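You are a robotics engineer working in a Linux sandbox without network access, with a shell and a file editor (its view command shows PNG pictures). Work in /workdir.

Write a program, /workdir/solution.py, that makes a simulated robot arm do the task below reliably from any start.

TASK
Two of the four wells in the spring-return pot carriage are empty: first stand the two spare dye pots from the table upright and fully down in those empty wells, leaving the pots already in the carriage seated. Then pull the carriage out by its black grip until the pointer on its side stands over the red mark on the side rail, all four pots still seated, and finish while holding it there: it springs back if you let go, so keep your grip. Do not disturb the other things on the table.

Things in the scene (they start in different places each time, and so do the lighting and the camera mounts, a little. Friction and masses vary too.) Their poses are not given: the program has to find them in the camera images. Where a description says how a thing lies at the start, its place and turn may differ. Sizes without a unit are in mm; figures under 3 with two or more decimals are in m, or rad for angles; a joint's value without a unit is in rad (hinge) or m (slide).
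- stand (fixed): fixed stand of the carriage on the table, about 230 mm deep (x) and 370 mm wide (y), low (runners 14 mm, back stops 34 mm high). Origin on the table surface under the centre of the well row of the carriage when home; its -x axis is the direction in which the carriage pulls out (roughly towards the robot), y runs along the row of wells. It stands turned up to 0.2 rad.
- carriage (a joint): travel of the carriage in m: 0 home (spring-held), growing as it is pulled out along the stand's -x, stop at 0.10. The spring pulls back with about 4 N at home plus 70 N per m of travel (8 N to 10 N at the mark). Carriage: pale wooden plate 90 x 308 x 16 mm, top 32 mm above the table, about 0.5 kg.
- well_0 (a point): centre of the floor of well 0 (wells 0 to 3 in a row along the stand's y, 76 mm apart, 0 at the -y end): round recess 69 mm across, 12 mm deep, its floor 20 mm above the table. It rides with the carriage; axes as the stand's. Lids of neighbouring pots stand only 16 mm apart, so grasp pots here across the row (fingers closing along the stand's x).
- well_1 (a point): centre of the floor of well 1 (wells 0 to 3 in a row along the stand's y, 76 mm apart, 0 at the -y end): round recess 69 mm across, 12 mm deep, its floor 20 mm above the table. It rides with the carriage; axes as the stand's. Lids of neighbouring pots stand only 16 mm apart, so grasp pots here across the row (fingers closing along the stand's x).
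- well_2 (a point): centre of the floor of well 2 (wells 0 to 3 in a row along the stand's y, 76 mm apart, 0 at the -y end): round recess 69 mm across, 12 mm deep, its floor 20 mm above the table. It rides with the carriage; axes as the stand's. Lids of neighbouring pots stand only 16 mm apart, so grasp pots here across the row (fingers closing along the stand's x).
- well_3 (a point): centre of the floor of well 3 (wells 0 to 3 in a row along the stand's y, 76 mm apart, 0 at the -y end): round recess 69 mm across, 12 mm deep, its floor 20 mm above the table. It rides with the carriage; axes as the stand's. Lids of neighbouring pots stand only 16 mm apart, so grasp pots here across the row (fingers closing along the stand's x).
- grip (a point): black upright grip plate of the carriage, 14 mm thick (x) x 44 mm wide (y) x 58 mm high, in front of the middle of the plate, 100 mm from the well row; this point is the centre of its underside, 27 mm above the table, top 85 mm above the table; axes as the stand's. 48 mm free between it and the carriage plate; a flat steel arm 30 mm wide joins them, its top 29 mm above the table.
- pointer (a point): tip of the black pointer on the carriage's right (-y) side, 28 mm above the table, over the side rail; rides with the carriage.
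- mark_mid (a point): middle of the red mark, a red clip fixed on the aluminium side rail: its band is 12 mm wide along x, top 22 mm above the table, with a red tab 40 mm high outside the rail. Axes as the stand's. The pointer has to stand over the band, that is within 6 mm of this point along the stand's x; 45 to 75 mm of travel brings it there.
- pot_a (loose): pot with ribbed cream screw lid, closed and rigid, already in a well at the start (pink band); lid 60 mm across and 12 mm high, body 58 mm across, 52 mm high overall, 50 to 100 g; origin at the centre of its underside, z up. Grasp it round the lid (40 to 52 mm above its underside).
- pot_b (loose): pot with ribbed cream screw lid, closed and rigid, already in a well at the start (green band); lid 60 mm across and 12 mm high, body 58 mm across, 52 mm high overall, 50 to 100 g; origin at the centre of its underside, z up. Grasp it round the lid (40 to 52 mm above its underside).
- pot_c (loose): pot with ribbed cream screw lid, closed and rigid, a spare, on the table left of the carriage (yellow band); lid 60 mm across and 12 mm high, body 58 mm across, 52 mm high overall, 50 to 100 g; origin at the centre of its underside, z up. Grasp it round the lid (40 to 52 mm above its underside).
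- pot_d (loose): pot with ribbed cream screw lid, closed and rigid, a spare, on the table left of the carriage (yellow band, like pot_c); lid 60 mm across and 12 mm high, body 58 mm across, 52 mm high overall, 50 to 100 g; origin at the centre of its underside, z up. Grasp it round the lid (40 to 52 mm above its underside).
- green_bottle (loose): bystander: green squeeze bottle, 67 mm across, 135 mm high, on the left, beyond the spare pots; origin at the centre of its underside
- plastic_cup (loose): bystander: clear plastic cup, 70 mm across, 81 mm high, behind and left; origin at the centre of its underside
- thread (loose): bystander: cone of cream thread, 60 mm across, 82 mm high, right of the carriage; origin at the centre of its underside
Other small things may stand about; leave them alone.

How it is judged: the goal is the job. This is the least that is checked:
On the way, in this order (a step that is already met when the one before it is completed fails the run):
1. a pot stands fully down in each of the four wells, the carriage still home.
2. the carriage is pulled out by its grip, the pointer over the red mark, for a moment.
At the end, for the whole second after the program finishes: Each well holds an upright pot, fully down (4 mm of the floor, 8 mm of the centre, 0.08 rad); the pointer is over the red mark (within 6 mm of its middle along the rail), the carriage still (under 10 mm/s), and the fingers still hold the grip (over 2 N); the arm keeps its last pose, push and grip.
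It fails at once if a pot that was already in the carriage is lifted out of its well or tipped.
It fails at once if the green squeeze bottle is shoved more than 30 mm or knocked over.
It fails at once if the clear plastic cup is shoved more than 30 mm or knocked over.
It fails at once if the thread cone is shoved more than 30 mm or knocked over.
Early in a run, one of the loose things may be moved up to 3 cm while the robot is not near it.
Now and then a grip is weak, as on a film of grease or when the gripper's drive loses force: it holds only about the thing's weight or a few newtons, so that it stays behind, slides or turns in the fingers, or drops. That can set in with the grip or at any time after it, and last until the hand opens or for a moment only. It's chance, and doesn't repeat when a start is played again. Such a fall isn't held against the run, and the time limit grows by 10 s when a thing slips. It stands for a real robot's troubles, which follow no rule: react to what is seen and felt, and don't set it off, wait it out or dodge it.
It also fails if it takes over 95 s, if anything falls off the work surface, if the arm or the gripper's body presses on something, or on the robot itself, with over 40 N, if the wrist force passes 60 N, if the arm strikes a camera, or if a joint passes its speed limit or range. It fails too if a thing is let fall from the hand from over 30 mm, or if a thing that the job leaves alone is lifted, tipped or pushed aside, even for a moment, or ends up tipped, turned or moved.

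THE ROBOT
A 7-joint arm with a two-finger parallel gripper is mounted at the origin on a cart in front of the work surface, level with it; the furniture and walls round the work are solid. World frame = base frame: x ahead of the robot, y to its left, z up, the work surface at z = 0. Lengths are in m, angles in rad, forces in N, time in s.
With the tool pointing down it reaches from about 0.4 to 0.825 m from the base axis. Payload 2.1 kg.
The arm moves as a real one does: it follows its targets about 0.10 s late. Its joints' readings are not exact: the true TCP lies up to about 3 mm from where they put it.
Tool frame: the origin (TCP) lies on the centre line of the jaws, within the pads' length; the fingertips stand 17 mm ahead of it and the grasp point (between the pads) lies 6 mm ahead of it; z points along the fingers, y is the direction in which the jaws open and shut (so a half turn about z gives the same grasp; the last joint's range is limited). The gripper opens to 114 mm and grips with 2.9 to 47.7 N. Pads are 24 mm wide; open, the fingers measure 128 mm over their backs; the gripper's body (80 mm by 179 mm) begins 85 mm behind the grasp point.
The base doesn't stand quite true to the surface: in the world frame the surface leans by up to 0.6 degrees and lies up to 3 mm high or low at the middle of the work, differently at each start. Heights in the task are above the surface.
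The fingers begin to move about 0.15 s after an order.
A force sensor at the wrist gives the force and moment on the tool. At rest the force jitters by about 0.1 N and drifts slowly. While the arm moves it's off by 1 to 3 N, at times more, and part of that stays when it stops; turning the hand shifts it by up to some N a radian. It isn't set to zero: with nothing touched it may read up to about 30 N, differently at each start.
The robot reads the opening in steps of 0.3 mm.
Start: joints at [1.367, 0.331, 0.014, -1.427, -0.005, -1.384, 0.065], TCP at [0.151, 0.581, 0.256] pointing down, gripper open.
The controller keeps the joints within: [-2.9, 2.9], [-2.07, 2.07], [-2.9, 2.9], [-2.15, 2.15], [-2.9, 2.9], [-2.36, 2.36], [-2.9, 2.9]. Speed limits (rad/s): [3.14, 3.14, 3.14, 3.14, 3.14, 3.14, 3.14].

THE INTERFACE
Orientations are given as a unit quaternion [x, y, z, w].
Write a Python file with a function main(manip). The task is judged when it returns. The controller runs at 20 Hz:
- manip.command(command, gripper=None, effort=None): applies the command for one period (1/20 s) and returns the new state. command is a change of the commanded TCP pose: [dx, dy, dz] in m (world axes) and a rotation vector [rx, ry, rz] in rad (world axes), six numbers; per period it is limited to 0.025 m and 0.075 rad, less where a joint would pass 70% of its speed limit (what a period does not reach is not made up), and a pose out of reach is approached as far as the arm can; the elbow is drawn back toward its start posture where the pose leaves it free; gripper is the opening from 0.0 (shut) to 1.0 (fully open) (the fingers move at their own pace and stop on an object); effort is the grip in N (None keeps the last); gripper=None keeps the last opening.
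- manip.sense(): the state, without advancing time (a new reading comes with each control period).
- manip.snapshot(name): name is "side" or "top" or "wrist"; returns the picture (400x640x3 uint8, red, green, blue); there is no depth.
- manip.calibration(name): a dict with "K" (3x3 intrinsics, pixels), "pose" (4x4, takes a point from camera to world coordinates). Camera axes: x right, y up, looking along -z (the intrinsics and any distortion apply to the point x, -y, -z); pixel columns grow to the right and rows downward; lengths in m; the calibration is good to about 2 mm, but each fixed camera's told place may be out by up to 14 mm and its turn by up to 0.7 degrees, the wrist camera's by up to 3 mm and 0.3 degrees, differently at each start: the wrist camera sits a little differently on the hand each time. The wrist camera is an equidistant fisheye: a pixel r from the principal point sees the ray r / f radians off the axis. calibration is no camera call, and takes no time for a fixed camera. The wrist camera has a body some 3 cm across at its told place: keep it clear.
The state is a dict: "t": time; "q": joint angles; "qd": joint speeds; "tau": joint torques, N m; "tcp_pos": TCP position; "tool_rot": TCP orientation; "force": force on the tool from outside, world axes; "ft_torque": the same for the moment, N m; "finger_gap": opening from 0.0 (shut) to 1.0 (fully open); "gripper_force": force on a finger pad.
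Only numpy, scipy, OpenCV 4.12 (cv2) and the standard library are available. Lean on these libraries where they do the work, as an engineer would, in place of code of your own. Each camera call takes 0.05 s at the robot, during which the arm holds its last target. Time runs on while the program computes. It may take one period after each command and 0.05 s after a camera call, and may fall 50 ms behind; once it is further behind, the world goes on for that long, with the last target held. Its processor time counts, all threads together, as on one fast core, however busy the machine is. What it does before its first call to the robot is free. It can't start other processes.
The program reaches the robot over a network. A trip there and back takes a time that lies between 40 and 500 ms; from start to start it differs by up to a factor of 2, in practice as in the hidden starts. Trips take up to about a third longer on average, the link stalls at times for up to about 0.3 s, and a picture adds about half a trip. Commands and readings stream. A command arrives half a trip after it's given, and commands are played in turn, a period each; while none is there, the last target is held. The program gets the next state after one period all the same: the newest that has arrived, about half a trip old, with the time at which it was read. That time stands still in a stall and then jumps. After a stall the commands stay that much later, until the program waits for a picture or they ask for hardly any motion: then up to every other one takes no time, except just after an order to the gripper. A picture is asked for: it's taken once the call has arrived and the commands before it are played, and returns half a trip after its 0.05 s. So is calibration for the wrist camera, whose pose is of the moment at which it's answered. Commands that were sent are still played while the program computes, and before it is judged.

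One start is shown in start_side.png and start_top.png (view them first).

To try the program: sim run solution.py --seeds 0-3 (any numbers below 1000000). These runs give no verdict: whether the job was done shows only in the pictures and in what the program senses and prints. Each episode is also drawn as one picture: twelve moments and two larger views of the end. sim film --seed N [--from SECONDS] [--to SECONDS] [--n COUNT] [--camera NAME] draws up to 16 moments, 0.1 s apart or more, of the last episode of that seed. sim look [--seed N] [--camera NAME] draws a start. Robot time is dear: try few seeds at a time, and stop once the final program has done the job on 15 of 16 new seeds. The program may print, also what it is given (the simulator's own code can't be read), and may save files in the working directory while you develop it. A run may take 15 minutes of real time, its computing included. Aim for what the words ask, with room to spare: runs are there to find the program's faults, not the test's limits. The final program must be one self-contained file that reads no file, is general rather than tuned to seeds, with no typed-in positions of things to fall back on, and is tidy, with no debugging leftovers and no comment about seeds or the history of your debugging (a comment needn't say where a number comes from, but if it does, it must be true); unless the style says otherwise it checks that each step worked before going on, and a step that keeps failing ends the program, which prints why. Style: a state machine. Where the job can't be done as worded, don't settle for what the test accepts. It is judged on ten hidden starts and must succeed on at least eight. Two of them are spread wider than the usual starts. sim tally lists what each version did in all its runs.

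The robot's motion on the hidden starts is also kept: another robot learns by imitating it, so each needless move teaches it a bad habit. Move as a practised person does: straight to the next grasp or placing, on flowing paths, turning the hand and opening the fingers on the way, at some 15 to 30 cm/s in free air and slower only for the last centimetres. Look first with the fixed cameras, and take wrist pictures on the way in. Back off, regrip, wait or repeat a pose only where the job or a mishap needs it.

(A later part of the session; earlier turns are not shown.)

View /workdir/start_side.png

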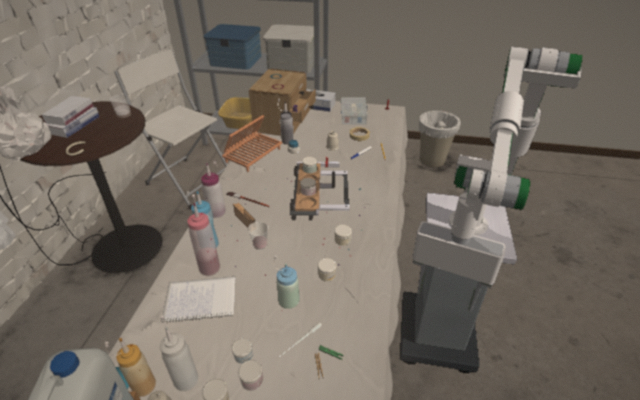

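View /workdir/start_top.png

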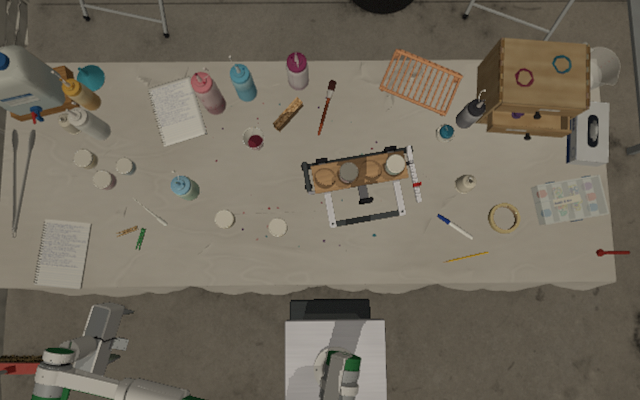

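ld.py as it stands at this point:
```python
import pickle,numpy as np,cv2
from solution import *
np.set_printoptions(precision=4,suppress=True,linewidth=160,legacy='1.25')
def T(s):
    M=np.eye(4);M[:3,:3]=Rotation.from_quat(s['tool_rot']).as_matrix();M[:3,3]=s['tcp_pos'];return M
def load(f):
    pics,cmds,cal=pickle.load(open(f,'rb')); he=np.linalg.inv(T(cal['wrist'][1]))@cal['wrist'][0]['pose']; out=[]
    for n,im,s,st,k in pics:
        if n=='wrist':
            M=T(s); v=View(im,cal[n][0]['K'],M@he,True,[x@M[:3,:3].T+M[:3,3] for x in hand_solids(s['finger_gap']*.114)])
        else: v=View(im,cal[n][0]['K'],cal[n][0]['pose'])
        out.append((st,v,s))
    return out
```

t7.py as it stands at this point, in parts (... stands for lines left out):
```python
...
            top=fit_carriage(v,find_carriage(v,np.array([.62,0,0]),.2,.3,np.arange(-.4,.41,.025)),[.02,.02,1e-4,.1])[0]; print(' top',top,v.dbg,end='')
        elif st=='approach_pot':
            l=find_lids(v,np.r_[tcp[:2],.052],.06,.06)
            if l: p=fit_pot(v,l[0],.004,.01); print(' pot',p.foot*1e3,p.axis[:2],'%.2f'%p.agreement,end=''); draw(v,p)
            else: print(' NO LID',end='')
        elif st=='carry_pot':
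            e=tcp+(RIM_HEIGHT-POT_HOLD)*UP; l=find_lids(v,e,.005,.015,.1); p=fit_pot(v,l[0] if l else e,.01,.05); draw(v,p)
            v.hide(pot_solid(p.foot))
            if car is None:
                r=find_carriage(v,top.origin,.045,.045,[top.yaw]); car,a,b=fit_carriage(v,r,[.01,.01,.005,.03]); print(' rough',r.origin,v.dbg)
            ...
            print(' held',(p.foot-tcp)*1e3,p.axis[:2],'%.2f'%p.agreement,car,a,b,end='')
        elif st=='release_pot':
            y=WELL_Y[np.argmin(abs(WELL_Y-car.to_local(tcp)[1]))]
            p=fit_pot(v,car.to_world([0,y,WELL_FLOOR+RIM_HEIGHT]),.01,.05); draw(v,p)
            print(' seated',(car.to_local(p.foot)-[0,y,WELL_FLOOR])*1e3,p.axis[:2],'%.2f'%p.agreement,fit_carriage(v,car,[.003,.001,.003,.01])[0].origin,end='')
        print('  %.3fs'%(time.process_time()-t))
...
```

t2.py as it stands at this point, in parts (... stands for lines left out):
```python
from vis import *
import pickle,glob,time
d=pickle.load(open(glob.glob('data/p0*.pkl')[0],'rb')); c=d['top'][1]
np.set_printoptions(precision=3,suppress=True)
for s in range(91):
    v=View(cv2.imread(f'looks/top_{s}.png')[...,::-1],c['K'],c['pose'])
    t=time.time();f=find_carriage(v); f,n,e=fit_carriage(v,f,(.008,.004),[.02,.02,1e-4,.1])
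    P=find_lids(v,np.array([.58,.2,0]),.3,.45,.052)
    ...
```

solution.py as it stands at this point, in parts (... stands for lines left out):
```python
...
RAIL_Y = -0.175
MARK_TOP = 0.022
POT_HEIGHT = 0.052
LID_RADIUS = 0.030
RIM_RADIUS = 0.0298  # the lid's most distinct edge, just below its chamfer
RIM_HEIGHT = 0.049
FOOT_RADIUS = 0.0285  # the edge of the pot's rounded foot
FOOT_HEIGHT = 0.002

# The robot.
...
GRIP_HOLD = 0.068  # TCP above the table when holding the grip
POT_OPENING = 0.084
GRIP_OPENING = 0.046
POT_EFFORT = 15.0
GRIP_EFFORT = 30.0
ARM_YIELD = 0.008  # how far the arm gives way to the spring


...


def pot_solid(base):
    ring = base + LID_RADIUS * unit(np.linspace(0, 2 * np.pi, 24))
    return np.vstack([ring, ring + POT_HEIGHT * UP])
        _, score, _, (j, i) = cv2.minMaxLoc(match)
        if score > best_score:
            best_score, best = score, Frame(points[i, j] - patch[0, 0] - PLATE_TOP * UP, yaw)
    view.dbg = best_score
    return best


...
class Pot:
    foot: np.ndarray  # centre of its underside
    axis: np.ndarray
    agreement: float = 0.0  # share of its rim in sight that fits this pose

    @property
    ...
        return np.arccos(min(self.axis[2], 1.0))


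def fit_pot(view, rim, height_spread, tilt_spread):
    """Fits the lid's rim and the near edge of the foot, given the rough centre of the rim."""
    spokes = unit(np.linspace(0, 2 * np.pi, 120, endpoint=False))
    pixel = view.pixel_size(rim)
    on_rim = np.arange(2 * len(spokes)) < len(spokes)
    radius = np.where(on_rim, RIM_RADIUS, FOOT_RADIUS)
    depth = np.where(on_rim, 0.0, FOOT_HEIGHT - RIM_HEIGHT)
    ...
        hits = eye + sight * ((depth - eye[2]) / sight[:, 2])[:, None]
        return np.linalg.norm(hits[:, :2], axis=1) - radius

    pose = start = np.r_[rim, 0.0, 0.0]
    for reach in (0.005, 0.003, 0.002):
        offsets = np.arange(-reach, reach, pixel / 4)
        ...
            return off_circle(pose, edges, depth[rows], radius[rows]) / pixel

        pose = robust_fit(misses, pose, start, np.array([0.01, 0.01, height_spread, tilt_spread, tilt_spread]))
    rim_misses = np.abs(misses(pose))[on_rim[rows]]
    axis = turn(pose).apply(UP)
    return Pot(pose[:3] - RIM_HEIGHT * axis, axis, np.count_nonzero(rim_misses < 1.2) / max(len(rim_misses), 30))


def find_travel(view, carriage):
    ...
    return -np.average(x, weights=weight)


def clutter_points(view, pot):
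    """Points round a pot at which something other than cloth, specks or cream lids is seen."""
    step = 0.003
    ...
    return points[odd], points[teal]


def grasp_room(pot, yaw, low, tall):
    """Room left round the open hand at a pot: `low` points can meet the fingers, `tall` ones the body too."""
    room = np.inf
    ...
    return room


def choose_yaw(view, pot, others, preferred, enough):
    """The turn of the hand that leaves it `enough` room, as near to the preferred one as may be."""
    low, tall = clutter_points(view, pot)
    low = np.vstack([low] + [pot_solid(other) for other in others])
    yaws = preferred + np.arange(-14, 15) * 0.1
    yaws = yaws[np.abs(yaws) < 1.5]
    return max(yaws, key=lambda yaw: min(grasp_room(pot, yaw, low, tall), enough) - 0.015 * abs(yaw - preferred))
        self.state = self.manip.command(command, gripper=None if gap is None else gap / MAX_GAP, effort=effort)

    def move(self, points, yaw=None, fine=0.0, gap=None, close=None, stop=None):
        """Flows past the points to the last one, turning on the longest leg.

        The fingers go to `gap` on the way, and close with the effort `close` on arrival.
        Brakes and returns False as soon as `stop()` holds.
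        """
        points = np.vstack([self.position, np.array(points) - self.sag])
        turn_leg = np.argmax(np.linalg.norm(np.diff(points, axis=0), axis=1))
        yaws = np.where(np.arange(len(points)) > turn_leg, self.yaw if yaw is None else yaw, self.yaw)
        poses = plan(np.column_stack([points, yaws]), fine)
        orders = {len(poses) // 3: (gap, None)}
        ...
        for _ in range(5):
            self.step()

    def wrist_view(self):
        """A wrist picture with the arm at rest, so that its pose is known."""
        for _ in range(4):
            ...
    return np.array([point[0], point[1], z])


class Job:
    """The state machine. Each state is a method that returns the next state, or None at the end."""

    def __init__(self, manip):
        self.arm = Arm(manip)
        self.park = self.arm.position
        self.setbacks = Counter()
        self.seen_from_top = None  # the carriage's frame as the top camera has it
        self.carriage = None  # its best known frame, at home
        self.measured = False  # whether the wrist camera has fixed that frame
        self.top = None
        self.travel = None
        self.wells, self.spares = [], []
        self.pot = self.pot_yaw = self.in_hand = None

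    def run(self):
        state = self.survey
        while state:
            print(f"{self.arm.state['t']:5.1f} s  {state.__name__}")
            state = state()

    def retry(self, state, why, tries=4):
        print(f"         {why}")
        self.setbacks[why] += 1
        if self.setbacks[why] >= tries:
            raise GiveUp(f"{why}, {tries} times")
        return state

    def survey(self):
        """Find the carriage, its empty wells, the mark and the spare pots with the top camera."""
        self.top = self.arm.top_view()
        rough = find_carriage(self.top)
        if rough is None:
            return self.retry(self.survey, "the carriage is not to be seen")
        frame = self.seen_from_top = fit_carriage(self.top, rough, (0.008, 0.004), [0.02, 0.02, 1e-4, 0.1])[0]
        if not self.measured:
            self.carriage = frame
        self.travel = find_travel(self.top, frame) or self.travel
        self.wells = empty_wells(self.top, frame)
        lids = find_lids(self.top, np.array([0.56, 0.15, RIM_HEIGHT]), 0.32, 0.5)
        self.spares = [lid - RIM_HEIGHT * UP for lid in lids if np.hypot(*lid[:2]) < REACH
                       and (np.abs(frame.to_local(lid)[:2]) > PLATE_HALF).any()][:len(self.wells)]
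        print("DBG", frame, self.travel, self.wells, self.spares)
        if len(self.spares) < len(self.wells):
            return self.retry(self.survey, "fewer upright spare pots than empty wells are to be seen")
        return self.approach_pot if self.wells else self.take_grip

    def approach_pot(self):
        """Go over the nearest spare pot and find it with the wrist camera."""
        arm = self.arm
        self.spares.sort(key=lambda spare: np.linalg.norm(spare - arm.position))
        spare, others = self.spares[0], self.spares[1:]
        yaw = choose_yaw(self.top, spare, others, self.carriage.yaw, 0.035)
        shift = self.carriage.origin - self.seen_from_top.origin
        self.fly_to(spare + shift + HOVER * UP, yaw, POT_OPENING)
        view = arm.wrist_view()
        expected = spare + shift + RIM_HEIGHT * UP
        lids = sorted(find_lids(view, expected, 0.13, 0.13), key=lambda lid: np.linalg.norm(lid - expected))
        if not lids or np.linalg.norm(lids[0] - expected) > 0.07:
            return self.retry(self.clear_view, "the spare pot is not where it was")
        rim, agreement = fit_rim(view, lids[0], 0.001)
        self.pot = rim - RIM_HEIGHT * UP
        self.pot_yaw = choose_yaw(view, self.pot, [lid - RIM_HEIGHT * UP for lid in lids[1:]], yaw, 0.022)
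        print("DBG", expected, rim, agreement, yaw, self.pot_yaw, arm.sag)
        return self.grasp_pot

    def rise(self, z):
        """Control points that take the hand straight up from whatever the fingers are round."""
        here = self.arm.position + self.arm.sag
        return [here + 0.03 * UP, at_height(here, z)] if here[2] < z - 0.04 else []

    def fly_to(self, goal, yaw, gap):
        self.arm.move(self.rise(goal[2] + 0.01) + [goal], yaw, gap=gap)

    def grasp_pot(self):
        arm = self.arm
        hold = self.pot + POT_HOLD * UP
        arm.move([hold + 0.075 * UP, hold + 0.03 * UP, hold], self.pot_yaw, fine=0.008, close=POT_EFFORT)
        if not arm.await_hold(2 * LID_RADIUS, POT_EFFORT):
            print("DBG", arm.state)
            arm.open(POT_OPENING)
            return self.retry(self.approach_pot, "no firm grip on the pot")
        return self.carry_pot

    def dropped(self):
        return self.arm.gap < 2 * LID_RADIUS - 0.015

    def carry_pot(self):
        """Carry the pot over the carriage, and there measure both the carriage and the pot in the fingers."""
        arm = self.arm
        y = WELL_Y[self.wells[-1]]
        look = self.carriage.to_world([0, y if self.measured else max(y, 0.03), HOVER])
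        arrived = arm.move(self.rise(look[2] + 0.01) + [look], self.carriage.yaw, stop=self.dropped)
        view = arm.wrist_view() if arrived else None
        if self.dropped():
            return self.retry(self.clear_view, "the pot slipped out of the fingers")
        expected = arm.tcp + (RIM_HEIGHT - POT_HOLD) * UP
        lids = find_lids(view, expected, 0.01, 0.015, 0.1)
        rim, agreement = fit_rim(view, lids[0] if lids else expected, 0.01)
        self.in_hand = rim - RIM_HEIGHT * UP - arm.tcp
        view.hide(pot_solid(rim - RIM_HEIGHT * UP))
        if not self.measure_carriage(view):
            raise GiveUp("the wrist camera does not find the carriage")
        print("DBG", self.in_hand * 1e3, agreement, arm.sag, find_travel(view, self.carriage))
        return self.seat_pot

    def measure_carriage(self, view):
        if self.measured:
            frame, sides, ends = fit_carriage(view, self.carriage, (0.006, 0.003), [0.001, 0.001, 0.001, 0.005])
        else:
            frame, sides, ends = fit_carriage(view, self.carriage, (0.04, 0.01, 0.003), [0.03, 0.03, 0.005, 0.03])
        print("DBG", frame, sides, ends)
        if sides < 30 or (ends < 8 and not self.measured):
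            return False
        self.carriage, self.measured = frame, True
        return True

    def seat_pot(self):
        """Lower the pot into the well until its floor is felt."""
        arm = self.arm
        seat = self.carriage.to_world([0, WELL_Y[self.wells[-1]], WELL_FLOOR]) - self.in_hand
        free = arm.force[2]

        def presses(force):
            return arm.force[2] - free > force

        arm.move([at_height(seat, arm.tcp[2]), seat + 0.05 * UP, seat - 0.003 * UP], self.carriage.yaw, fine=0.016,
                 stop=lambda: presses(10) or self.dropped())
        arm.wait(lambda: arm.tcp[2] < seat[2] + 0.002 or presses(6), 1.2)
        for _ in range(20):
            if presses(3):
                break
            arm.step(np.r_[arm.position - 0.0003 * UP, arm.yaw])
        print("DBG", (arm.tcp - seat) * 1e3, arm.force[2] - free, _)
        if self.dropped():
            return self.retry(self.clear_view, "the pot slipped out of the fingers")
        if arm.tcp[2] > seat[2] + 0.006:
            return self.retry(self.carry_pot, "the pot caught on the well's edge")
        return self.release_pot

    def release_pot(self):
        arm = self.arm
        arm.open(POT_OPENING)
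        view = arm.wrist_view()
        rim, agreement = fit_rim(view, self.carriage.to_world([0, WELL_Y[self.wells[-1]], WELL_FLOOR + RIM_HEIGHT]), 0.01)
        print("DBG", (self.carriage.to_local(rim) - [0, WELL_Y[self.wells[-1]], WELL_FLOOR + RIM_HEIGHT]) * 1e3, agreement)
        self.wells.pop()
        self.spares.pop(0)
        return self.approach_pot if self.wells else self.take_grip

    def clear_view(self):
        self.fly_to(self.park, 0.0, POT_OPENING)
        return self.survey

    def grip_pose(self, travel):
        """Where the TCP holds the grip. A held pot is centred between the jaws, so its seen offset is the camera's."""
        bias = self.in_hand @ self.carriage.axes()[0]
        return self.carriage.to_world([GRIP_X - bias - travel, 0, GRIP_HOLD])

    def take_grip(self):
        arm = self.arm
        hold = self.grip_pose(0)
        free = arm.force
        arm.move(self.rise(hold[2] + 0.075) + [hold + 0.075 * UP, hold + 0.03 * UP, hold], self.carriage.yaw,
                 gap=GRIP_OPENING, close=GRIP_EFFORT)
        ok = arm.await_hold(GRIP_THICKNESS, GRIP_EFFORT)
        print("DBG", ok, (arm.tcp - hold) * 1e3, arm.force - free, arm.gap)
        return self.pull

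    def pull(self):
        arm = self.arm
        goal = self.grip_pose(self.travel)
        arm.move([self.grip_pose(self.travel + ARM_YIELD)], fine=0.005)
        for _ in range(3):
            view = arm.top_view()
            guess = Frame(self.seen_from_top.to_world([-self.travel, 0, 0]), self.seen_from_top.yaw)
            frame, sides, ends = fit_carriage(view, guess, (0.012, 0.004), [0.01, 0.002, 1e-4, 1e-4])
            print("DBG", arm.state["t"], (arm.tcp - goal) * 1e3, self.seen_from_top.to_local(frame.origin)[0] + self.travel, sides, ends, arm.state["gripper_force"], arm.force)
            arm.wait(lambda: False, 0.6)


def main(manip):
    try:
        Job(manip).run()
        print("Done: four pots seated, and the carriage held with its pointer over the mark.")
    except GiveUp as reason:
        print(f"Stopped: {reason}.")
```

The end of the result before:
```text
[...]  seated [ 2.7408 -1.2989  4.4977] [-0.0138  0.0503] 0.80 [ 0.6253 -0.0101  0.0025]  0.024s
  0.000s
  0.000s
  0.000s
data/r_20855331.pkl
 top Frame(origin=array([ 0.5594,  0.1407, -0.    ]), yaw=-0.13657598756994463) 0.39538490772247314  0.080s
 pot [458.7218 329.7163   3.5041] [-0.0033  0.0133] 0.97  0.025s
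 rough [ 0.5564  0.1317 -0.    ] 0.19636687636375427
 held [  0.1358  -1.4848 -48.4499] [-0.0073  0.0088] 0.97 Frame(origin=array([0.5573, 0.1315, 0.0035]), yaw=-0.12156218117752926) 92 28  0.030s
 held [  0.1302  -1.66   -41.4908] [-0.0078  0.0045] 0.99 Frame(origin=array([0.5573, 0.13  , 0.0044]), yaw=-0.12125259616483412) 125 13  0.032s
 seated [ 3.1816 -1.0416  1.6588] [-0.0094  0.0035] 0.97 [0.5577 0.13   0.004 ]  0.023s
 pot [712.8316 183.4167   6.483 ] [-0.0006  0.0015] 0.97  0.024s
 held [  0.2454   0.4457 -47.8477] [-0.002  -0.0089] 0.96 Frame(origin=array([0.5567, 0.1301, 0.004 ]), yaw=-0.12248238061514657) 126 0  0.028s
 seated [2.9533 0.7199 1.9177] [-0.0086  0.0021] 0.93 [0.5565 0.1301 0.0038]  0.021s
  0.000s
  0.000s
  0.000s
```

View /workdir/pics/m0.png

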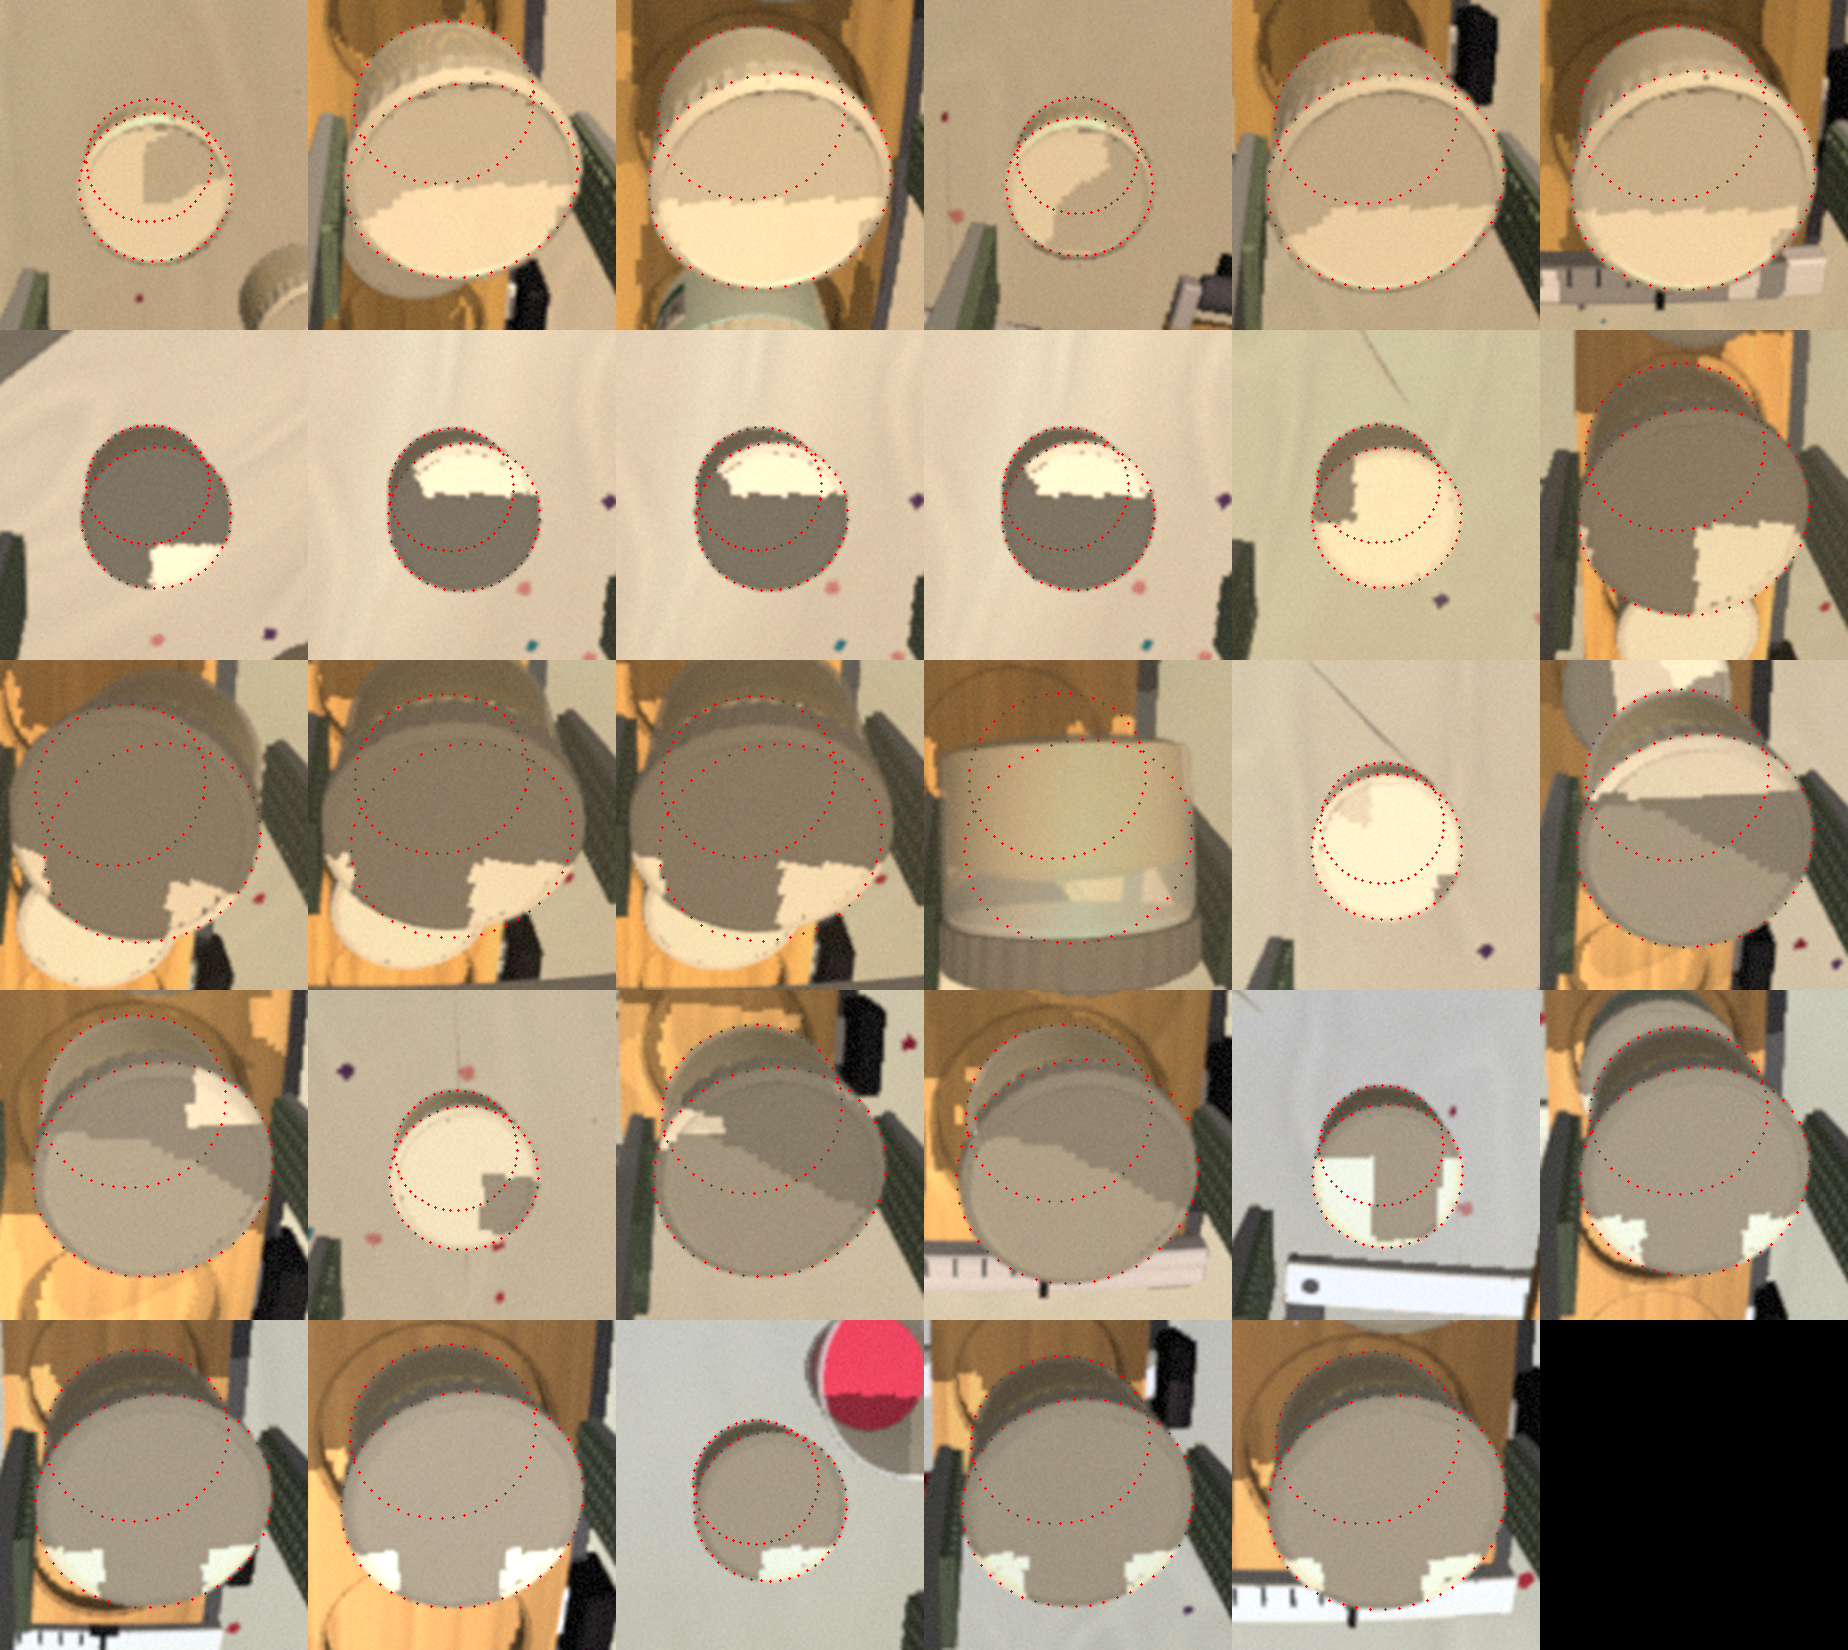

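```bash
cd /workdir; python3 - <<'E'
s=open('solution.py').read()
def sub(a,b):
    global s
    assert s.count(a)==1,a
    s=s.replace(a,b)
sub("RIM_RADIUS = 0.0298  # the lid's most distinct edge, just below its chamfer\nRIM_HEIGHT = 0.049\nFOOT_RADIUS = 0.0285  # the edge of the pot's rounded foot\nFOOT_HEIGHT = 0.002",
    "RIM_HEIGHT = 0.0495  # the lid's most distinct edge, just below its chamfer\nFOOT_RADIUS = 0.0287  # the edge of the pot's rounded foot\nFOOT_HEIGHT = 0.0025")
s=s.replace('RIM_RADIUS','LID_RADIUS')
sub("    view.dbg = best_score\n","")
sub("POT_EFFORT = 15.0","POT_EFFORT = 10.0")
sub("ARM_YIELD = 0.008","ARM_YIELD = 0.007")
sub("agreement: float = 0.0  # share of its rim in sight that fits this pose","support: float = 0.0  # share of its outline in sight along which the picture has an edge")
sub('''def fit_pot(view, rim, height_spread, tilt_spread):
    """Fits the lid's rim and the near edge of the foot, given the rough centre of the rim."""''','''def fit_pot(view, rim, lean=(0.0, 0.0), height_spread=0.01, tilt_spread=0.03):
    """Fits the lid's rim and the near edge of the foot, given the rim's rough centre and turn about x and y."""''')
sub("np.r_[rim, 0.0, 0.0]","np.r_[rim, lean]")
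sub('''    rim_misses = np.abs(misses(pose))[on_rim[rows]]
    axis = turn(pose).apply(UP)
    return Pot(pose[:3] - RIM_HEIGHT * axis, axis, np.count_nonzero(rim_misses < 1.2) / max(len(rim_misses), 30))
''','''    supported = (np.abs(misses(pose)) < 1.0) & (slope[rows, at[rows]] > 0.008)
    axis = turn(pose).apply(UP)
    return Pot(pose[:3] - RIM_HEIGHT * axis, axis, np.count_nonzero(supported) / max(len(rows), 50))


def fit_held_pot(view, tcp, yaw):
    """The pot between the fingers; if it is not where it was grasped, it may have slid or turned about the jaws."""
    jaws = unit(yaw)
    rim = tcp + (RIM_HEIGHT - POT_HOLD) * UP
    lids = find_lids(view, rim, 0.005, 0.012, least=0.1)
    best = fit_pot(view, lids[0] if lids else rim)
    if best.support < 0.8:
        for slide in (-0.012, -0.005, 0.004):
            for angle in (-0.4, -0.2, 0.0, 0.2, 0.4):
                pot = fit_pot(view, rim + slide * UP, angle * jaws[:2], tilt_spread=0.1)
                best = pot if pot.support > best.support + 0.03 else best
    return best
''')
i=s.index('def clutter_points'); j=s.index('def grasp_room')
s=s[:i]+'''def bystander_points(view, pot):
    """Points round a pot that show the red dye in the cup, and those that show the green bottle or its cap."""
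    points = Frame(pot).grid(0.16, 0.16, 0.02, 0.003)
    colour, seen = view.read(points)
    red, green, blue = np.moveaxis(colour, -1, 0)
    masks = ((red > 1.15 * green) & (blue > 0.9 * green), (green > 1.15 * red) & (green > 0.3))
    return [points[cv2.morphologyEx((mask & seen).astype(np.uint8), cv2.MORPH_OPEN, np.ones((5, 5))) > 0]
            for mask in masks]


def stand_points(carriage):
    """Points over the parts of the stand and carriage that reach up to the fingertips."""
    bed = Frame(np.array([0.008, 0.0, 0.0])).grid(0.055, 0.185, 0.0, 0.005)
    grip = Frame(np.array([GRIP_X, 0.0, 0.0])).grid(0.008, 0.025, 0.0, 0.005)
    return carriage.to_world(np.vstack([bed.reshape(-1, 3), grip.reshape(-1, 3)]))


'''+s[j:]
i=s.index('def choose_yaw'); j=s.index('    yaws = preferred')
s=s[:i]+'''def choose_yaw(view, pot, others, carriage, preferred, enough):
    """The turn of the hand that leaves it `enough` room, as near to the preferred one as may be."""
    dye, tall = bystander_points(view, pot)
    cup = dye[::4, None] + 0.012 * unit(np.linspace(0, 2 * np.pi, 8))
    low = np.vstack([cup.reshape(-1, 3), tall, stand_points(carriage)] + [pot_solid(other) for other in others])
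'''+s[j:]
sub("turning on the longest leg.","turning on the longest level stretch.")
sub("np.diff(points, axis=0), axis=1))\n        yaws","np.diff(points[:, :2], axis=0), axis=1))\n        yaws")
i=s.index('class Job:'); j=s.index('def main(')
s=s[:i]+'''class Job:
    """The state machine. Each state is a method that returns the next state, or None at the end."""

    def __init__(self, manip):
        self.arm = Arm(manip)
        self.park = self.arm.position
        self.setbacks = Counter()
        self.top = None  # the last survey picture
        self.seen_from_top = None  # the carriage's home frame as the top camera has it
        self.carriage = None  # its home frame as best known
        self.measured = False  # whether the wrist camera has fixed that frame
        self.travel = None  # from home to the mark
        self.wells = []  # still empty; the last is filled next
        self.spares = []  # their feet as the top camera has them; the first is taken next
        self.pot = None  # the pot to grasp, as the wrist camera has it
        self.pot_yaw = None
        self.in_hand = np.zeros(3)  # from the TCP to the held pot's foot
        self.camera_bias = 0.0  # how much too far along the stand's x the wrist camera sees things

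    def run(self):
        state = self.survey
        while state:
            print(f"{self.arm.state['t']:5.1f} s  {state.__name__}")
            state = state()

    def retry(self, state, why, tries=4):
        print(f"         {why}")
        self.setbacks[why] += 1
        if self.setbacks[why] >= tries:
            raise GiveUp(f"{why}, {tries} times")
        return state

    def well(self):
        return self.carriage.to_world([0, WELL_Y[self.wells[-1]], WELL_FLOOR])

    def rise(self, z):
        """Control points that take the hand straight up from whatever the fingers are round."""
        here = self.arm.position + self.arm.sag
        return [here + 0.03 * UP, at_height(here, z)] if here[2] < z - 0.04 else []

    def fly_to(self, goal, yaw, **options):
        return self.arm.move(self.rise(goal[2] + 0.01) + [goal], yaw, **options)

    def dropped(self):
        return self.arm.gap < 2 * LID_RADIUS - 0.015

    def measure_carriage(self, view):
        guess, spread = self.carriage, [0.001, 0.001, 0.001, 0.005]
        if not self.measured:
            guess, spread = find_carriage(view, guess.origin, 0.045, 0.045, [guess.yaw]), [0.01, 0.01, 0.005, 0.03]
        if guess is None:
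            return False
        frame, on_sides, on_ends = fit_carriage(view, guess, spread)
        print("DBG", frame, on_sides, on_ends)
        if on_sides < 40 or (on_ends < 10 and not self.measured) or abs(frame.origin[2]) > 0.015:
            return False
        self.carriage, self.measured = frame, True
        return True

    def grip_pose(self, travel):
        return self.carriage.to_world([GRIP_X - self.camera_bias - travel, 0, GRIP_HOLD])

    # The states.

    def survey(self):
        """Find the carriage, its empty wells, the mark and the spare pots with the top camera."""
        self.top = self.arm.top_view()
        rough = find_carriage(self.top, np.array([0.62, 0.0, 0.0]), 0.2, 0.3, np.arange(-0.4, 0.41, 0.025))
        if rough is None:
            return self.retry(self.survey, "the carriage is not to be seen")
        frame = self.seen_from_top = fit_carriage(self.top, rough, [0.02, 0.02, 1e-4, 0.1])[0]
        if not self.measured:
            self.carriage = frame
        self.travel = find_travel(self.top, frame) or self.travel
        if self.travel is None:
            return self.retry(self.survey, "the red mark is not to be seen")
        self.wells = empty_wells(self.top, frame)
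        lids = find_lids(self.top, np.array([0.56, 0.15, RIM_HEIGHT]), 0.32, 0.5)
        self.spares = [lid - RIM_HEIGHT * UP for lid in lids if np.hypot(*lid[:2]) < REACH
                       and (np.abs(frame.to_local(lid)[:2]) > PLATE_HALF).any()][:len(self.wells)]
        print("DBG", frame, self.travel, self.wells, self.spares)
        if len(self.spares) < len(self.wells):
            return self.retry(self.survey, "fewer upright spare pots than empty wells are to be seen")
        return self.approach_pot if self.wells else self.take_grip

    def approach_pot(self):
        """Go over the nearest spare pot and find it with the wrist camera."""
        arm = self.arm
        self.spares.sort(key=lambda spare: np.linalg.norm(spare - arm.position))
        yaw = choose_yaw(self.top, self.spares[0], self.spares[1:], self.seen_from_top, self.carriage.yaw, 0.02)
        expected = self.spares[0] + self.carriage.origin - self.seen_from_top.origin
        self.fly_to(expected + HOVER * UP, yaw, gap=POT_OPENING)
        view = arm.wrist_view()
        feet = [lid - RIM_HEIGHT * UP for lid in find_lids(view, expected + RIM_HEIGHT * UP, 0.12, 0.12)
                if (np.abs(self.carriage.to_local(lid)[:2]) > PLATE_HALF).any()]
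        feet.sort(key=lambda foot: np.linalg.norm(foot - expected))
        if not feet or np.linalg.norm(feet[0] - expected) > 0.07:
            return self.retry(self.clear_view, "the spare pot is not where it was")
        self.pot = fit_pot(view, feet[0] + RIM_HEIGHT * UP, height_spread=0.002, tilt_spread=0.01)
        self.pot_yaw = choose_yaw(view, self.pot.foot, feet[1:], self.carriage, yaw, 0.012)
        print("DBG", expected, self.pot, yaw, self.pot_yaw)
        return self.grasp_pot

    def grasp_pot(self):
        hold = self.pot.rim + (POT_HOLD - RIM_HEIGHT) * UP
        self.arm.move([hold + 0.075 * UP, hold + 0.03 * UP, hold], self.pot_yaw, fine=0.008, close=POT_EFFORT)
        return self.check_grasp

    def check_grasp(self):
        arm = self.arm
        if arm.await_hold(2 * LID_RADIUS, POT_EFFORT):
            return self.carry_pot
        weak = abs(arm.gap - 2 * LID_RADIUS) < 0.004
        arm.open(POT_OPENING)
        if not weak:
            return self.retry(self.approach_pot, "the fingers missed the pot")
        arm.close_again(POT_OPENING, POT_EFFORT)
        return self.retry(self.check_grasp, "the grip on the pot is weak")

    def carry_pot(self):
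        """Carry the pot over the carriage, and there measure both the carriage and the pot in the fingers."""
        arm = self.arm
        y = WELL_Y[self.wells[-1]]
        look = self.carriage.to_world([0, y if self.measured else max(y, 0.03), HOVER])
        view = arm.wrist_view() if self.fly_to(look, self.carriage.yaw, stop=self.dropped) else None
        if self.dropped():
            return self.retry(self.clear_view, "the pot slipped out of the fingers")
        pot = fit_held_pot(view, arm.tcp, arm.yaw)
        self.in_hand = pot.foot - arm.tcp - FOOT_RADIUS * np.sin(pot.tilt) * UP
        print("DBG", self.in_hand * 1e3, pot.axis, pot.support, find_travel(view, self.carriage))
        if pot.support < 0.6 or pot.tilt > 0.2:
            return self.retry(self.put_back, "the pot hangs askew in the fingers")
        self.camera_bias = (pot.rim - arm.tcp) @ unit(arm.yaw)
        view.hide(pot_solid(pot.foot))
        if not self.measure_carriage(view) and not self.measured:
            return self.retry(self.carry_pot, "the wrist camera does not find the carriage")
        return self.seat_pot

    def lower_pot(self, spot, yaw):
        """Lower the held pot until it is felt to stand. Returns how far above `spot` it stopped."""
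        arm = self.arm
        seat = spot - self.in_hand
        free = arm.force[2]

        def presses(force):
            return arm.force[2] - free > force

        arm.move([at_height(seat, arm.tcp[2]), seat + 0.05 * UP, seat - 0.002 * UP], yaw, fine=0.016,
                 stop=lambda: presses(8) or self.dropped())
        for _ in range(30):
            if presses(3) or self.dropped():
                break
            arm.step(np.r_[arm.position - 0.00025 * UP, arm.yaw])
        print("DBG", (arm.tcp - seat) * 1e3, arm.force[2] - free, _)
        return arm.tcp[2] - seat[2]

    def let_go(self):
        """Take the pressure off the pot while the fingers open, so that the hand does not jump."""
        arm = self.arm
        arm.step(np.r_[at_height(arm.position, min(arm.tcp[2] - arm.sag[2], arm.position[2] + 0.006)), arm.yaw])
        arm.open(POT_OPENING)

    def seat_pot(self):
        short = self.lower_pot(self.well(), self.carriage.yaw)
        if self.dropped():
            return self.retry(self.clear_view, "the pot slipped out of the fingers")
        if short > 0.007:
            return self.retry(self.carry_pot, "the pot caught on the well's edge")
        return self.release_pot

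    def release_pot(self):
        """Let go, and see that the pot stands upright and fully down."""
        self.let_go()
        pot = fit_pot(self.arm.wrist_view(), self.well() + RIM_HEIGHT * UP)
        miss = pot.foot - self.well()
        print("DBG", miss * 1e3, pot.axis, pot.support)
        if pot.support < 0.55 or miss[2] > 0.005 or np.hypot(*miss[:2]) > 0.008:
            return self.retry(self.clear_view, "the pot is not seated")
        self.wells.pop()
        self.spares.pop(0)
        return self.approach_pot if self.wells else self.take_grip

    def put_back(self):
        """Stand the held pot where it was taken, to grasp it afresh."""
        self.lower_pot(self.pot.foot, self.pot_yaw)
        self.let_go()
        return self.approach_pot

    def clear_view(self):
        """Take the arm out of the top camera's sight of the work."""
        self.fly_to(self.park, 0.0, gap=POT_OPENING)
        return self.survey

    def take_grip(self):
        hold = self.grip_pose(0)
        self.arm.move(self.rise(hold[2] + 0.075) + [hold + 0.075 * UP, hold + 0.03 * UP, hold], self.carriage.yaw,
                      gap=GRIP_OPENING, close=GRIP_EFFORT)
        return self.pull

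    def lost_grip(self):
        return not self.arm.holds(GRIP_THICKNESS, GRIP_EFFORT)

    def pull(self):
        if not self.arm.await_hold(GRIP_THICKNESS, GRIP_EFFORT):
            return self.retry(self.regrip, "no firm hold on the grip")
        if not self.arm.move([self.grip_pose(self.travel + ARM_YIELD)], fine=0.005, stop=self.lost_grip):
            return self.retry(self.regrip, "the hold on the grip gave way")
        return self.check_mark

    def check_mark(self):
        """See with the top camera how far the carriage has come, and trim that if need be."""
        arm = self.arm
        view = arm.top_view()
        if self.lost_grip():
            return self.retry(self.regrip, "the hold on the grip gave way")
        home, inward = self.seen_from_top, self.carriage.axes()[0]
        short = (arm.tcp - self.grip_pose(self.travel)) @ inward
        guess = Frame(home.to_world([short - self.travel, 0, 0]), home.yaw)
        frame, on_sides, _ = fit_carriage(view, guess, [0.01, 0.002, 1e-4, 1e-4])
        print("DBG", short, home.to_local(frame.origin)[0] + self.travel, on_sides)
        if on_sides > 40:
            short = home.to_local(frame.origin)[0] + self.travel
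        if -0.002 < short < 0.0035 and arm.is_still():
            return None
        arm.move([arm.position + arm.sag - (short - 0.001) * inward])
        return self.retry(self.check_mark, "the pointer is not at rest over the mark", tries=6)

    def regrip(self):
        """Ease the carriage home, open the fingers and take hold again."""
        arm = self.arm
        arm.move([self.grip_pose(0)], fine=0.005)
        arm.open(GRIP_OPENING)
        arm.close_again(GRIP_OPENING, GRIP_EFFORT)
        return self.pull


'''+s[j:]
sub('''    def wrist_view(self):''','''    def close_again(self, gap, effort):
        """Closes the fingers once they are known to have opened to `gap`."""
        self.wait(lambda: abs(self.gap - gap) < 0.01, 1.5)
        self.step(gap=0.0, effort=effort)

    def wrist_view(self):''')
open('solution.py','w').write(s)
t=open('t7.py').read()
t=t.replace(',v.dbg','').replace('agreement','support').replace('RIM_RADIUS','LID_RADIUS').replace('l[0],.004,.01)','l[0],(0,0),.002,.01)').replace(',.01,.05); draw(v,p)\n            print(\' seated','); draw(v,p)\n            print(\' seated')
t=t.replace("e=tcp+(RIM_HEIGHT-POT_HOLD)*UP; l=find_lids(v,e,.005,.015,.1); p=fit_pot(v,l[0] if l else e,.01,.05)","p=fit_held_pot(v,tcp,top.yaw)")
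open('t7.py','w').write(t)
E
python3 t7.py | grep -v rough | grep -v '^  0' | cut -c1-120
cat > t2.py <<'E'
from ld import *
import glob
d=pickle.load(open(glob.glob('data/p0*.pkl')[0],'rb')); c=d['top'][1]
for s in range(91):
    v=View(cv2.imread(f'looks/top_{s}.png')[...,::-1],c['K'],c['pose'])
    f=find_carriage(v,np.array([.62,0,0]),.2,.3,np.arange(-.4,.41,.025)); f,n,e=fit_carriage(v,f,[.02,.02,1e-4,.1])
    P=[x-RIM_HEIGHT*UP for x in find_lids(v,np.array([.56,.15,RIM_HEIGHT]),.32,.5) if (abs(f.to_local(x)[:2])>PLATE_HALF).any() and np.hypot(*x[:2])<REACH]
    print(s,n,e,empty_wells(v,f),len(P),'%.1f'%(1e3*(find_travel(v,f) or 0)),[round(choose_yaw(v,P[i],[P[1-i]] if P[i][1]>P[1-i][1] else [],f,f.yaw,.02)-f.yaw,1) for i in (0,1)],[[len(x) for x in bystander_points(v,np.array([x,y,0]))][k] for k,(x,y) in enumerate([(.75,.3),(.6,.53)])],end=' | ' if s%2==0 else '\n')
E
python3 t2.py
```

```text
data/r_20710039.pkl
 top Frame(origin=array([0.6239, 0.0846, 0.    ]), yaw=-0.1668031794254818)  0.089s
 pot [501.4977 406.2797  -2.3953] [ 0.0014 -0.004 ] 0.98  0.031s
 held [  1.3196  -0.4555 -47.1656] [-0.0118 -0.0934] 0.89 Frame(origin=array([0.6226, 0.0949, 0.0062]), yaw=-0.145417134
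 seated [ 0.5645 -0.294  -0.3074] [-0.0054 -0.0048] 0.85 [0.6223 0.0945 0.0068]  0.028s
 pot [555.8439 323.089   -2.1479] [-0.0092  0.0089] 0.94  0.031s
 held [  1.4634   1.7536 -45.0747] [ 0.0032 -0.0035] 0.89 Frame(origin=array([0.6222, 0.0949, 0.0069]), yaw=-0.148138562
 seated [ 1.8117 -0.4987 -0.7054] [-0.0032 -0.0048] 0.85 [0.6217 0.0943 0.0073]  0.030s
data/r_20847036.pkl
 top Frame(origin=array([ 0.596 , -0.0236, -0.    ]), yaw=0.1335778388827082)  0.088s
 pot [343.5776 292.9834   0.8766] [-0.0108  0.006 ] 0.97  0.030s
 top Frame(origin=array([ 0.596 , -0.0236, -0.    ]), yaw=0.1335170512634458)  0.089s
 pot [368.7692 295.1503   0.6917] [-0.01    0.0122] 0.99  0.029s
 top Frame(origin=array([ 0.5961, -0.0237,  0.    ]), yaw=0.13311684230999188)  0.087s
 pot [367.9385 296.8701   0.3933] [-0.0081  0.0091] 0.99  0.028s
 top Frame(origin=array([ 0.596 , -0.0237,  0.    ]), yaw=0.1333220065057934)  0.087s
 pot [369.6732 296.0122   0.8996] [-0.011   0.0108] 0.98  0.028s
data/r_20847113.pkl
 top Frame(origin=array([ 0.5512, -0.0575, -0.    ]), yaw=0.1788422225202065)  0.088s
 pot [399.7429 350.5141   1.0695] [-0.0006  0.0013] 0.97  0.028s
 held [ -1.605   -3.4185 -47.7614] [0.0168 0.0006] 0.86 Frame(origin=array([ 0.5632, -0.0781,  0.0006]), yaw=0.192950846
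 held [  7.9374 -10.9749 -32.7254] [-0.2747  0.2091] 0.69 Frame(origin=array([ 0.5621, -0.0793,  0.0007]), yaw=0.1903871
 held [  0.0077 -17.0554 -54.2006] [0.0045 0.3888] 0.55 Frame(origin=array([ 0.5614, -0.0799,  0.0009]), yaw=0.189431650
 held [  7.9005 -23.9577 -45.465 ] [-0.0327  0.0808] 0.58 Frame(origin=array([ 0.5632, -0.0788,  0.0011]), yaw=0.1876250
 held [  5.3482   2.4696 -50.4927] [ 0.0088 -0.0029] 0.40 Frame(origin=array([ 0.5627, -0.0796,  0.0013]), yaw=0.1886631
data/r_20855024.pkl
 top Frame(origin=array([ 0.6328, -0.0191,  0.    ]), yaw=-0.03163812617514696)  0.089s
 pot [395.33   362.3653  -4.6337] [ 0.0027 -0.0038] 0.96  0.027s
 held [  0.6394  -0.7948 -43.4657] [-0.0065 -0.0027] 0.96 Frame(origin=array([ 0.6264, -0.0089,  0.0022]), yaw=-0.020301
 seated [ 0.5482 -0.3222  0.6559] [-0.0019 -0.008 ] 0.99 [ 0.6258 -0.0089  0.0023]  0.026s
 pot [493.022  257.7413  -2.0849] [-0.004   0.0062] 0.98  0.028s
 held [  0.8312  -0.0818 -47.9334] [-0.0039 -0.0051] 0.94 Frame(origin=array([ 0.6252, -0.0089,  0.0022]), yaw=-0.022620
 seated [ 3.0284 -1.7772  0.9335] [-0.0044 -0.0038] 0.94 [ 0.6253 -0.0102  0.0025]  0.032s
data/r_20855331.pkl
 top Frame(origin=array([ 0.5594,  0.1407, -0.    ]), yaw=-0.13657598756994463)  0.086s
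 pot [458.8005 329.2498   1.4981] [-0.0032  0.012 ] 0.97  0.028s
 held [  0.2092  -1.9535 -49.9686] [-0.0073  0.0078] 0.96 Frame(origin=array([0.5573, 0.1315, 0.0035]), yaw=-0.121678504
 held [  0.21    -2.119  -42.9327] [-0.0076  0.0034] 0.98 Frame(origin=array([0.5572, 0.13  , 0.0044]), yaw=-0.121590542
 seated [ 3.3697 -1.4227  0.1821] [-0.0093  0.0022] 0.97 [0.5577 0.1299 0.004 ]  0.025s
 pot [713.1129 182.8664   4.1033] [-0.001   0.0023] 0.97  0.028s
 held [  0.3106  -0.0353 -49.3953] [-0.0013 -0.0097] 0.93 Frame(origin=array([0.5567, 0.13  , 0.004 ]), yaw=-0.122561026
 seated [3.1072 0.3688 0.4883] [-0.0082  0.0008] 0.92 [0.5565 0.1302 0.0038]  0.028s
0 200 56 [0, 3] 2 75.4 [0.0, 0.0] [421, 404] | 1 200 56 [0, 2] 3 53.9 [0.0, 0.0] [591, 349]
2 200 56 [1, 3] 3 65.3 [0.0, 0.0] [687, 372] | 3 200 56 [0, 2] 3 75.6 [0.0, 0.0] [557, 331]
4 200 56 [0, 3] 2 55.5 [0.0, 0.0] [803, 312] | 5 200 56 [0, 1] 2 58.6 [0.0, 0.0] [356, 311]
6 200 56 [0, 3] 4 56.6 [0.0, 0.0] [493, 310] | 7 200 53 [1, 3] 2 70.7 [0.0, 0.0] [564, 361]
8 200 56 [0, 2] 2 48.6 [0.0, 0.0] [264, 287] | 9 200 56 [0, 3] 2 67.5 [0.0, 0.0] [598, 313]
10 200 54 [1, 2] 4 68.4 [0.0, 0.0] [605, 300] | 11 200 56 [1, 2] 3 47.3 [0.0, 0.0] [796, 390]
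12 200 56 [0, 1] 3 55.0 [0.0, 0.0] [658, 267] | 13 200 55 [1, 3] 5 69.9 [0.0, 0.0] [434, 328]
14 200 51 [1, 2] 3 62.6 [0.0, 0.0] [507, 373] | 15 200 50 [1, 2] 3 66.9 [0.0, 0.0] [476, 271]
16 200 56 [1, 3] 2 47.5 [0.0, 0.0] [674, 272] | 17 200 56 [0, 3] 2 72.3 [0.0, 0.0] [641, 335]
18 200 56 [1, 2] 3 71.6 [0.0, 0.0] [507, 348] | 19 200 56 [0, 2] 4 73.8 [0.0, 0.0] [765, 313]
20 200 56 [0, 1] 3 63.0 [0.0, 0.0] [345, 393] | 21 200 56 [0, 3] 4 62.1 [0.0, 0.0] [270, 322]
22 200 56 [0, 3] 2 63.7 [0.0, 0.0] [773, 326] | 23 200 50 [0, 2] 3 74.9 [0.0, 0.0] [429, 382]
24 200 56 [1, 2] 2 56.7 [0.0, 0.0] [622, 312] | 25 200 56 [0, 2] 3 64.3 [0.0, 0.0] [380, 275]
26 200 56 [2, 3] 3 68.6 [0.0, 0.0] [744, 355] | 27 200 56 [1, 3] 3 56.2 [0.0, 0.0] [574, 343]
28 200 56 [0, 3] 4 72.5 [0.0, 0.0] [659, 314] | 29 200 56 [0, 1] 3 47.2 [0.0, 0.0] [885, 340]
30 200 56 [0, 1] 4 70.9 [0.0, 0.0] [314, 338] | 31 200 56 [0, 1] 2 56.0 [0.0, 0.0] [654, 315]
32 200 56 [0, 3] 3 57.5 [0.0, 0.0] [728, 375] | 33 200 54 [1, 3] 2 64.3 [0.0, 0.0] [686, 348]
34 200 56 [0, 2] 2 73.6 [0.0, 0.0] [567, 276] | 35 200 56 [0, 1] 3 55.1 [0.0, 0.0] [246, 248]
36 200 56 [0, 2] 2 48.2 [0.0, 0.0] [853, 274] | 37 200 51 [1, 3] 2 60.8 [0.0, 0.0] [746, 301]
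38 200 56 [0, 3] 2 60.9 [0.0, 0.0] [810, 284] | 39 200 56 [0, 3] 3 50.5 [0.0, -0.1] [669, 305]
40 200 56 [0, 3] 3 72.0 [0.0, 0.0] [698, 321] | 41 200 51 [2, 3] 2 67.9 [0.0, 0.0] [323, 323]
42 200 56 [0, 1] 3 52.9 [0.0, 0.0] [289, 307] | 43 200 48 [1, 2] 3 61.1 [0.0, 0.0] [714, 332]
44 200 56 [1, 3] 4 70.5 [0.0, 0.0] [760, 299] | 45 200 56 [0, 2] 3 74.2 [0.0, 0.0] [514, 427]
46 200 56 [0, 3] 2 69.0 [0.0, 0.2] [629, 346] | 47 200 53 [0, 1] 4 58.4 [0.0, -0.6] [721, 372]
48 200 56 [2, 3] 2 74.7 [0.0, 0.0] [946, 317] | 49 200 56 [0, 2] 2 50.1 [0.0, 0.0] [448, 330]
50 200 56 [0, 3] 3 63.0 [0.0, 0.0] [432, 361] | 51 200 55 [2, 3] 2 54.5 [0.0, 0.0] [373, 330]
52 200 56 [2, 3] 3 60.8 [0.0, 0.0] [422, 389] | 53 200 56 [0, 3] 3 64.7 [0.0, 0.0] [634, 369]
54 200 56 [0, 3] 4 50.3 [0.0, 0.0] [599, 272] | 55 200 56 [0, 3] 2 63.1 [0.0, 0.0] [678, 330]
56 200 55 [0, 2] 4 65.4 [0.0, 0.0] [767, 346] | 57 200 54 [2, 3] 3 65.8 [0.0, 0.0] [844, 307]
58 200 56 [1, 3] 4 59.3 [0.0, 0.0] [453, 333] | 59 200 56 [1, 2] 2 70.0 [0.0, 0.0] [287, 276]
60 200 46 [1, 3] 3 68.0 [0.3, 0.0] [477, 295] | 61 200 56 [1, 3] 3 48.6 [0.3, 0.0] [677, 349]
62 200 56 [0, 3] 4 50.7 [0.0, 0.0] [820, 329] | 63 200 56 [0, 3] 2 64.5 [0.0, 0.0] [751, 317]
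64 200 56 [0, 2] 2 58.6 [0.0, 0.0] [904, 313] | 65 200 56 [0, 1] 4 58.8 [-0.1, 0.0] [370, 422]
66 200 56 [2, 3] 2 68.2 [-0.8, 0.0] [774, 319] | 67 200 56 [0, 3] 2 66.8 [0.0, 0.0] [802, 296]
68 200 56 [0, 2] 3 67.4 [0.0, 0.0] [441, 328] | 69 200 56 [1, 3] 4 75.4 [0.0, 0.0] [716, 332]
70 200 56 [0, 3] 2 70.7 [0.0, 0.0] [427, 295] | 71 200 56 [1, 3] 2 66.1 [0.0, 0.0] [327, 281]
72 200 56 [1, 2] 3 46.6 [0.0, 0.0] [297, 323] | 73 200 56 [0, 3] 4 47.4 [0.0, 0.0] [737, 374]
74 200 50 [1, 2] 3 66.1 [0.0, 0.0] [445, 376] | 75 200 55 [1, 2] 2 50.3 [0.0, 0.2] [831, 336]
76 200 56 [0, 2] 3 54.2 [0.5, 0.4] [426, 473] | 77 200 56 [0, 1] 3 65.5 [0.0, 0.0] [630, 351]
78 200 52 [1, 2] 2 60.5 [0.0, 0.0] [465, 463] | 79 200 56 [2, 3] 4 54.0 [-0.1, 0.0] [767, 335]
80 200 56 [2, 3] 3 72.4 [0.0, -0.1] [789, 325] | 81 200 55 [1, 2] 3 63.2 [-0.3, 0.0] [203, 293]
82 200 53 [1, 2] 2 67.2 [0.0, 0.0] [670, 282] | 83 200 56 [0, 2] 2 53.5 [0.0, 0.0] [241, 325]
84 200 56 [0, 3] 2 53.2 [0.0, 0.0] [785, 348] | 85 200 56 [1, 2] 4 52.1 [0.0, 0.0] [561, 303]
86 196 48 [1, 2] 3 53.2 [0.0, 0.0] [327, 358] | 87 200 56 [0, 3] 3 74.2 [0.0, 0.0] [649, 350]
88 200 56 [2, 3] 3 67.6 [0.0, 0.0] [457, 405] | 89 200 56 [1, 3] 3 53.9 [0.0, 0.0] [714, 342]
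90 200 56 [0, 1] 2 66.9 [0.0, 0.0] [197, 336] |
```

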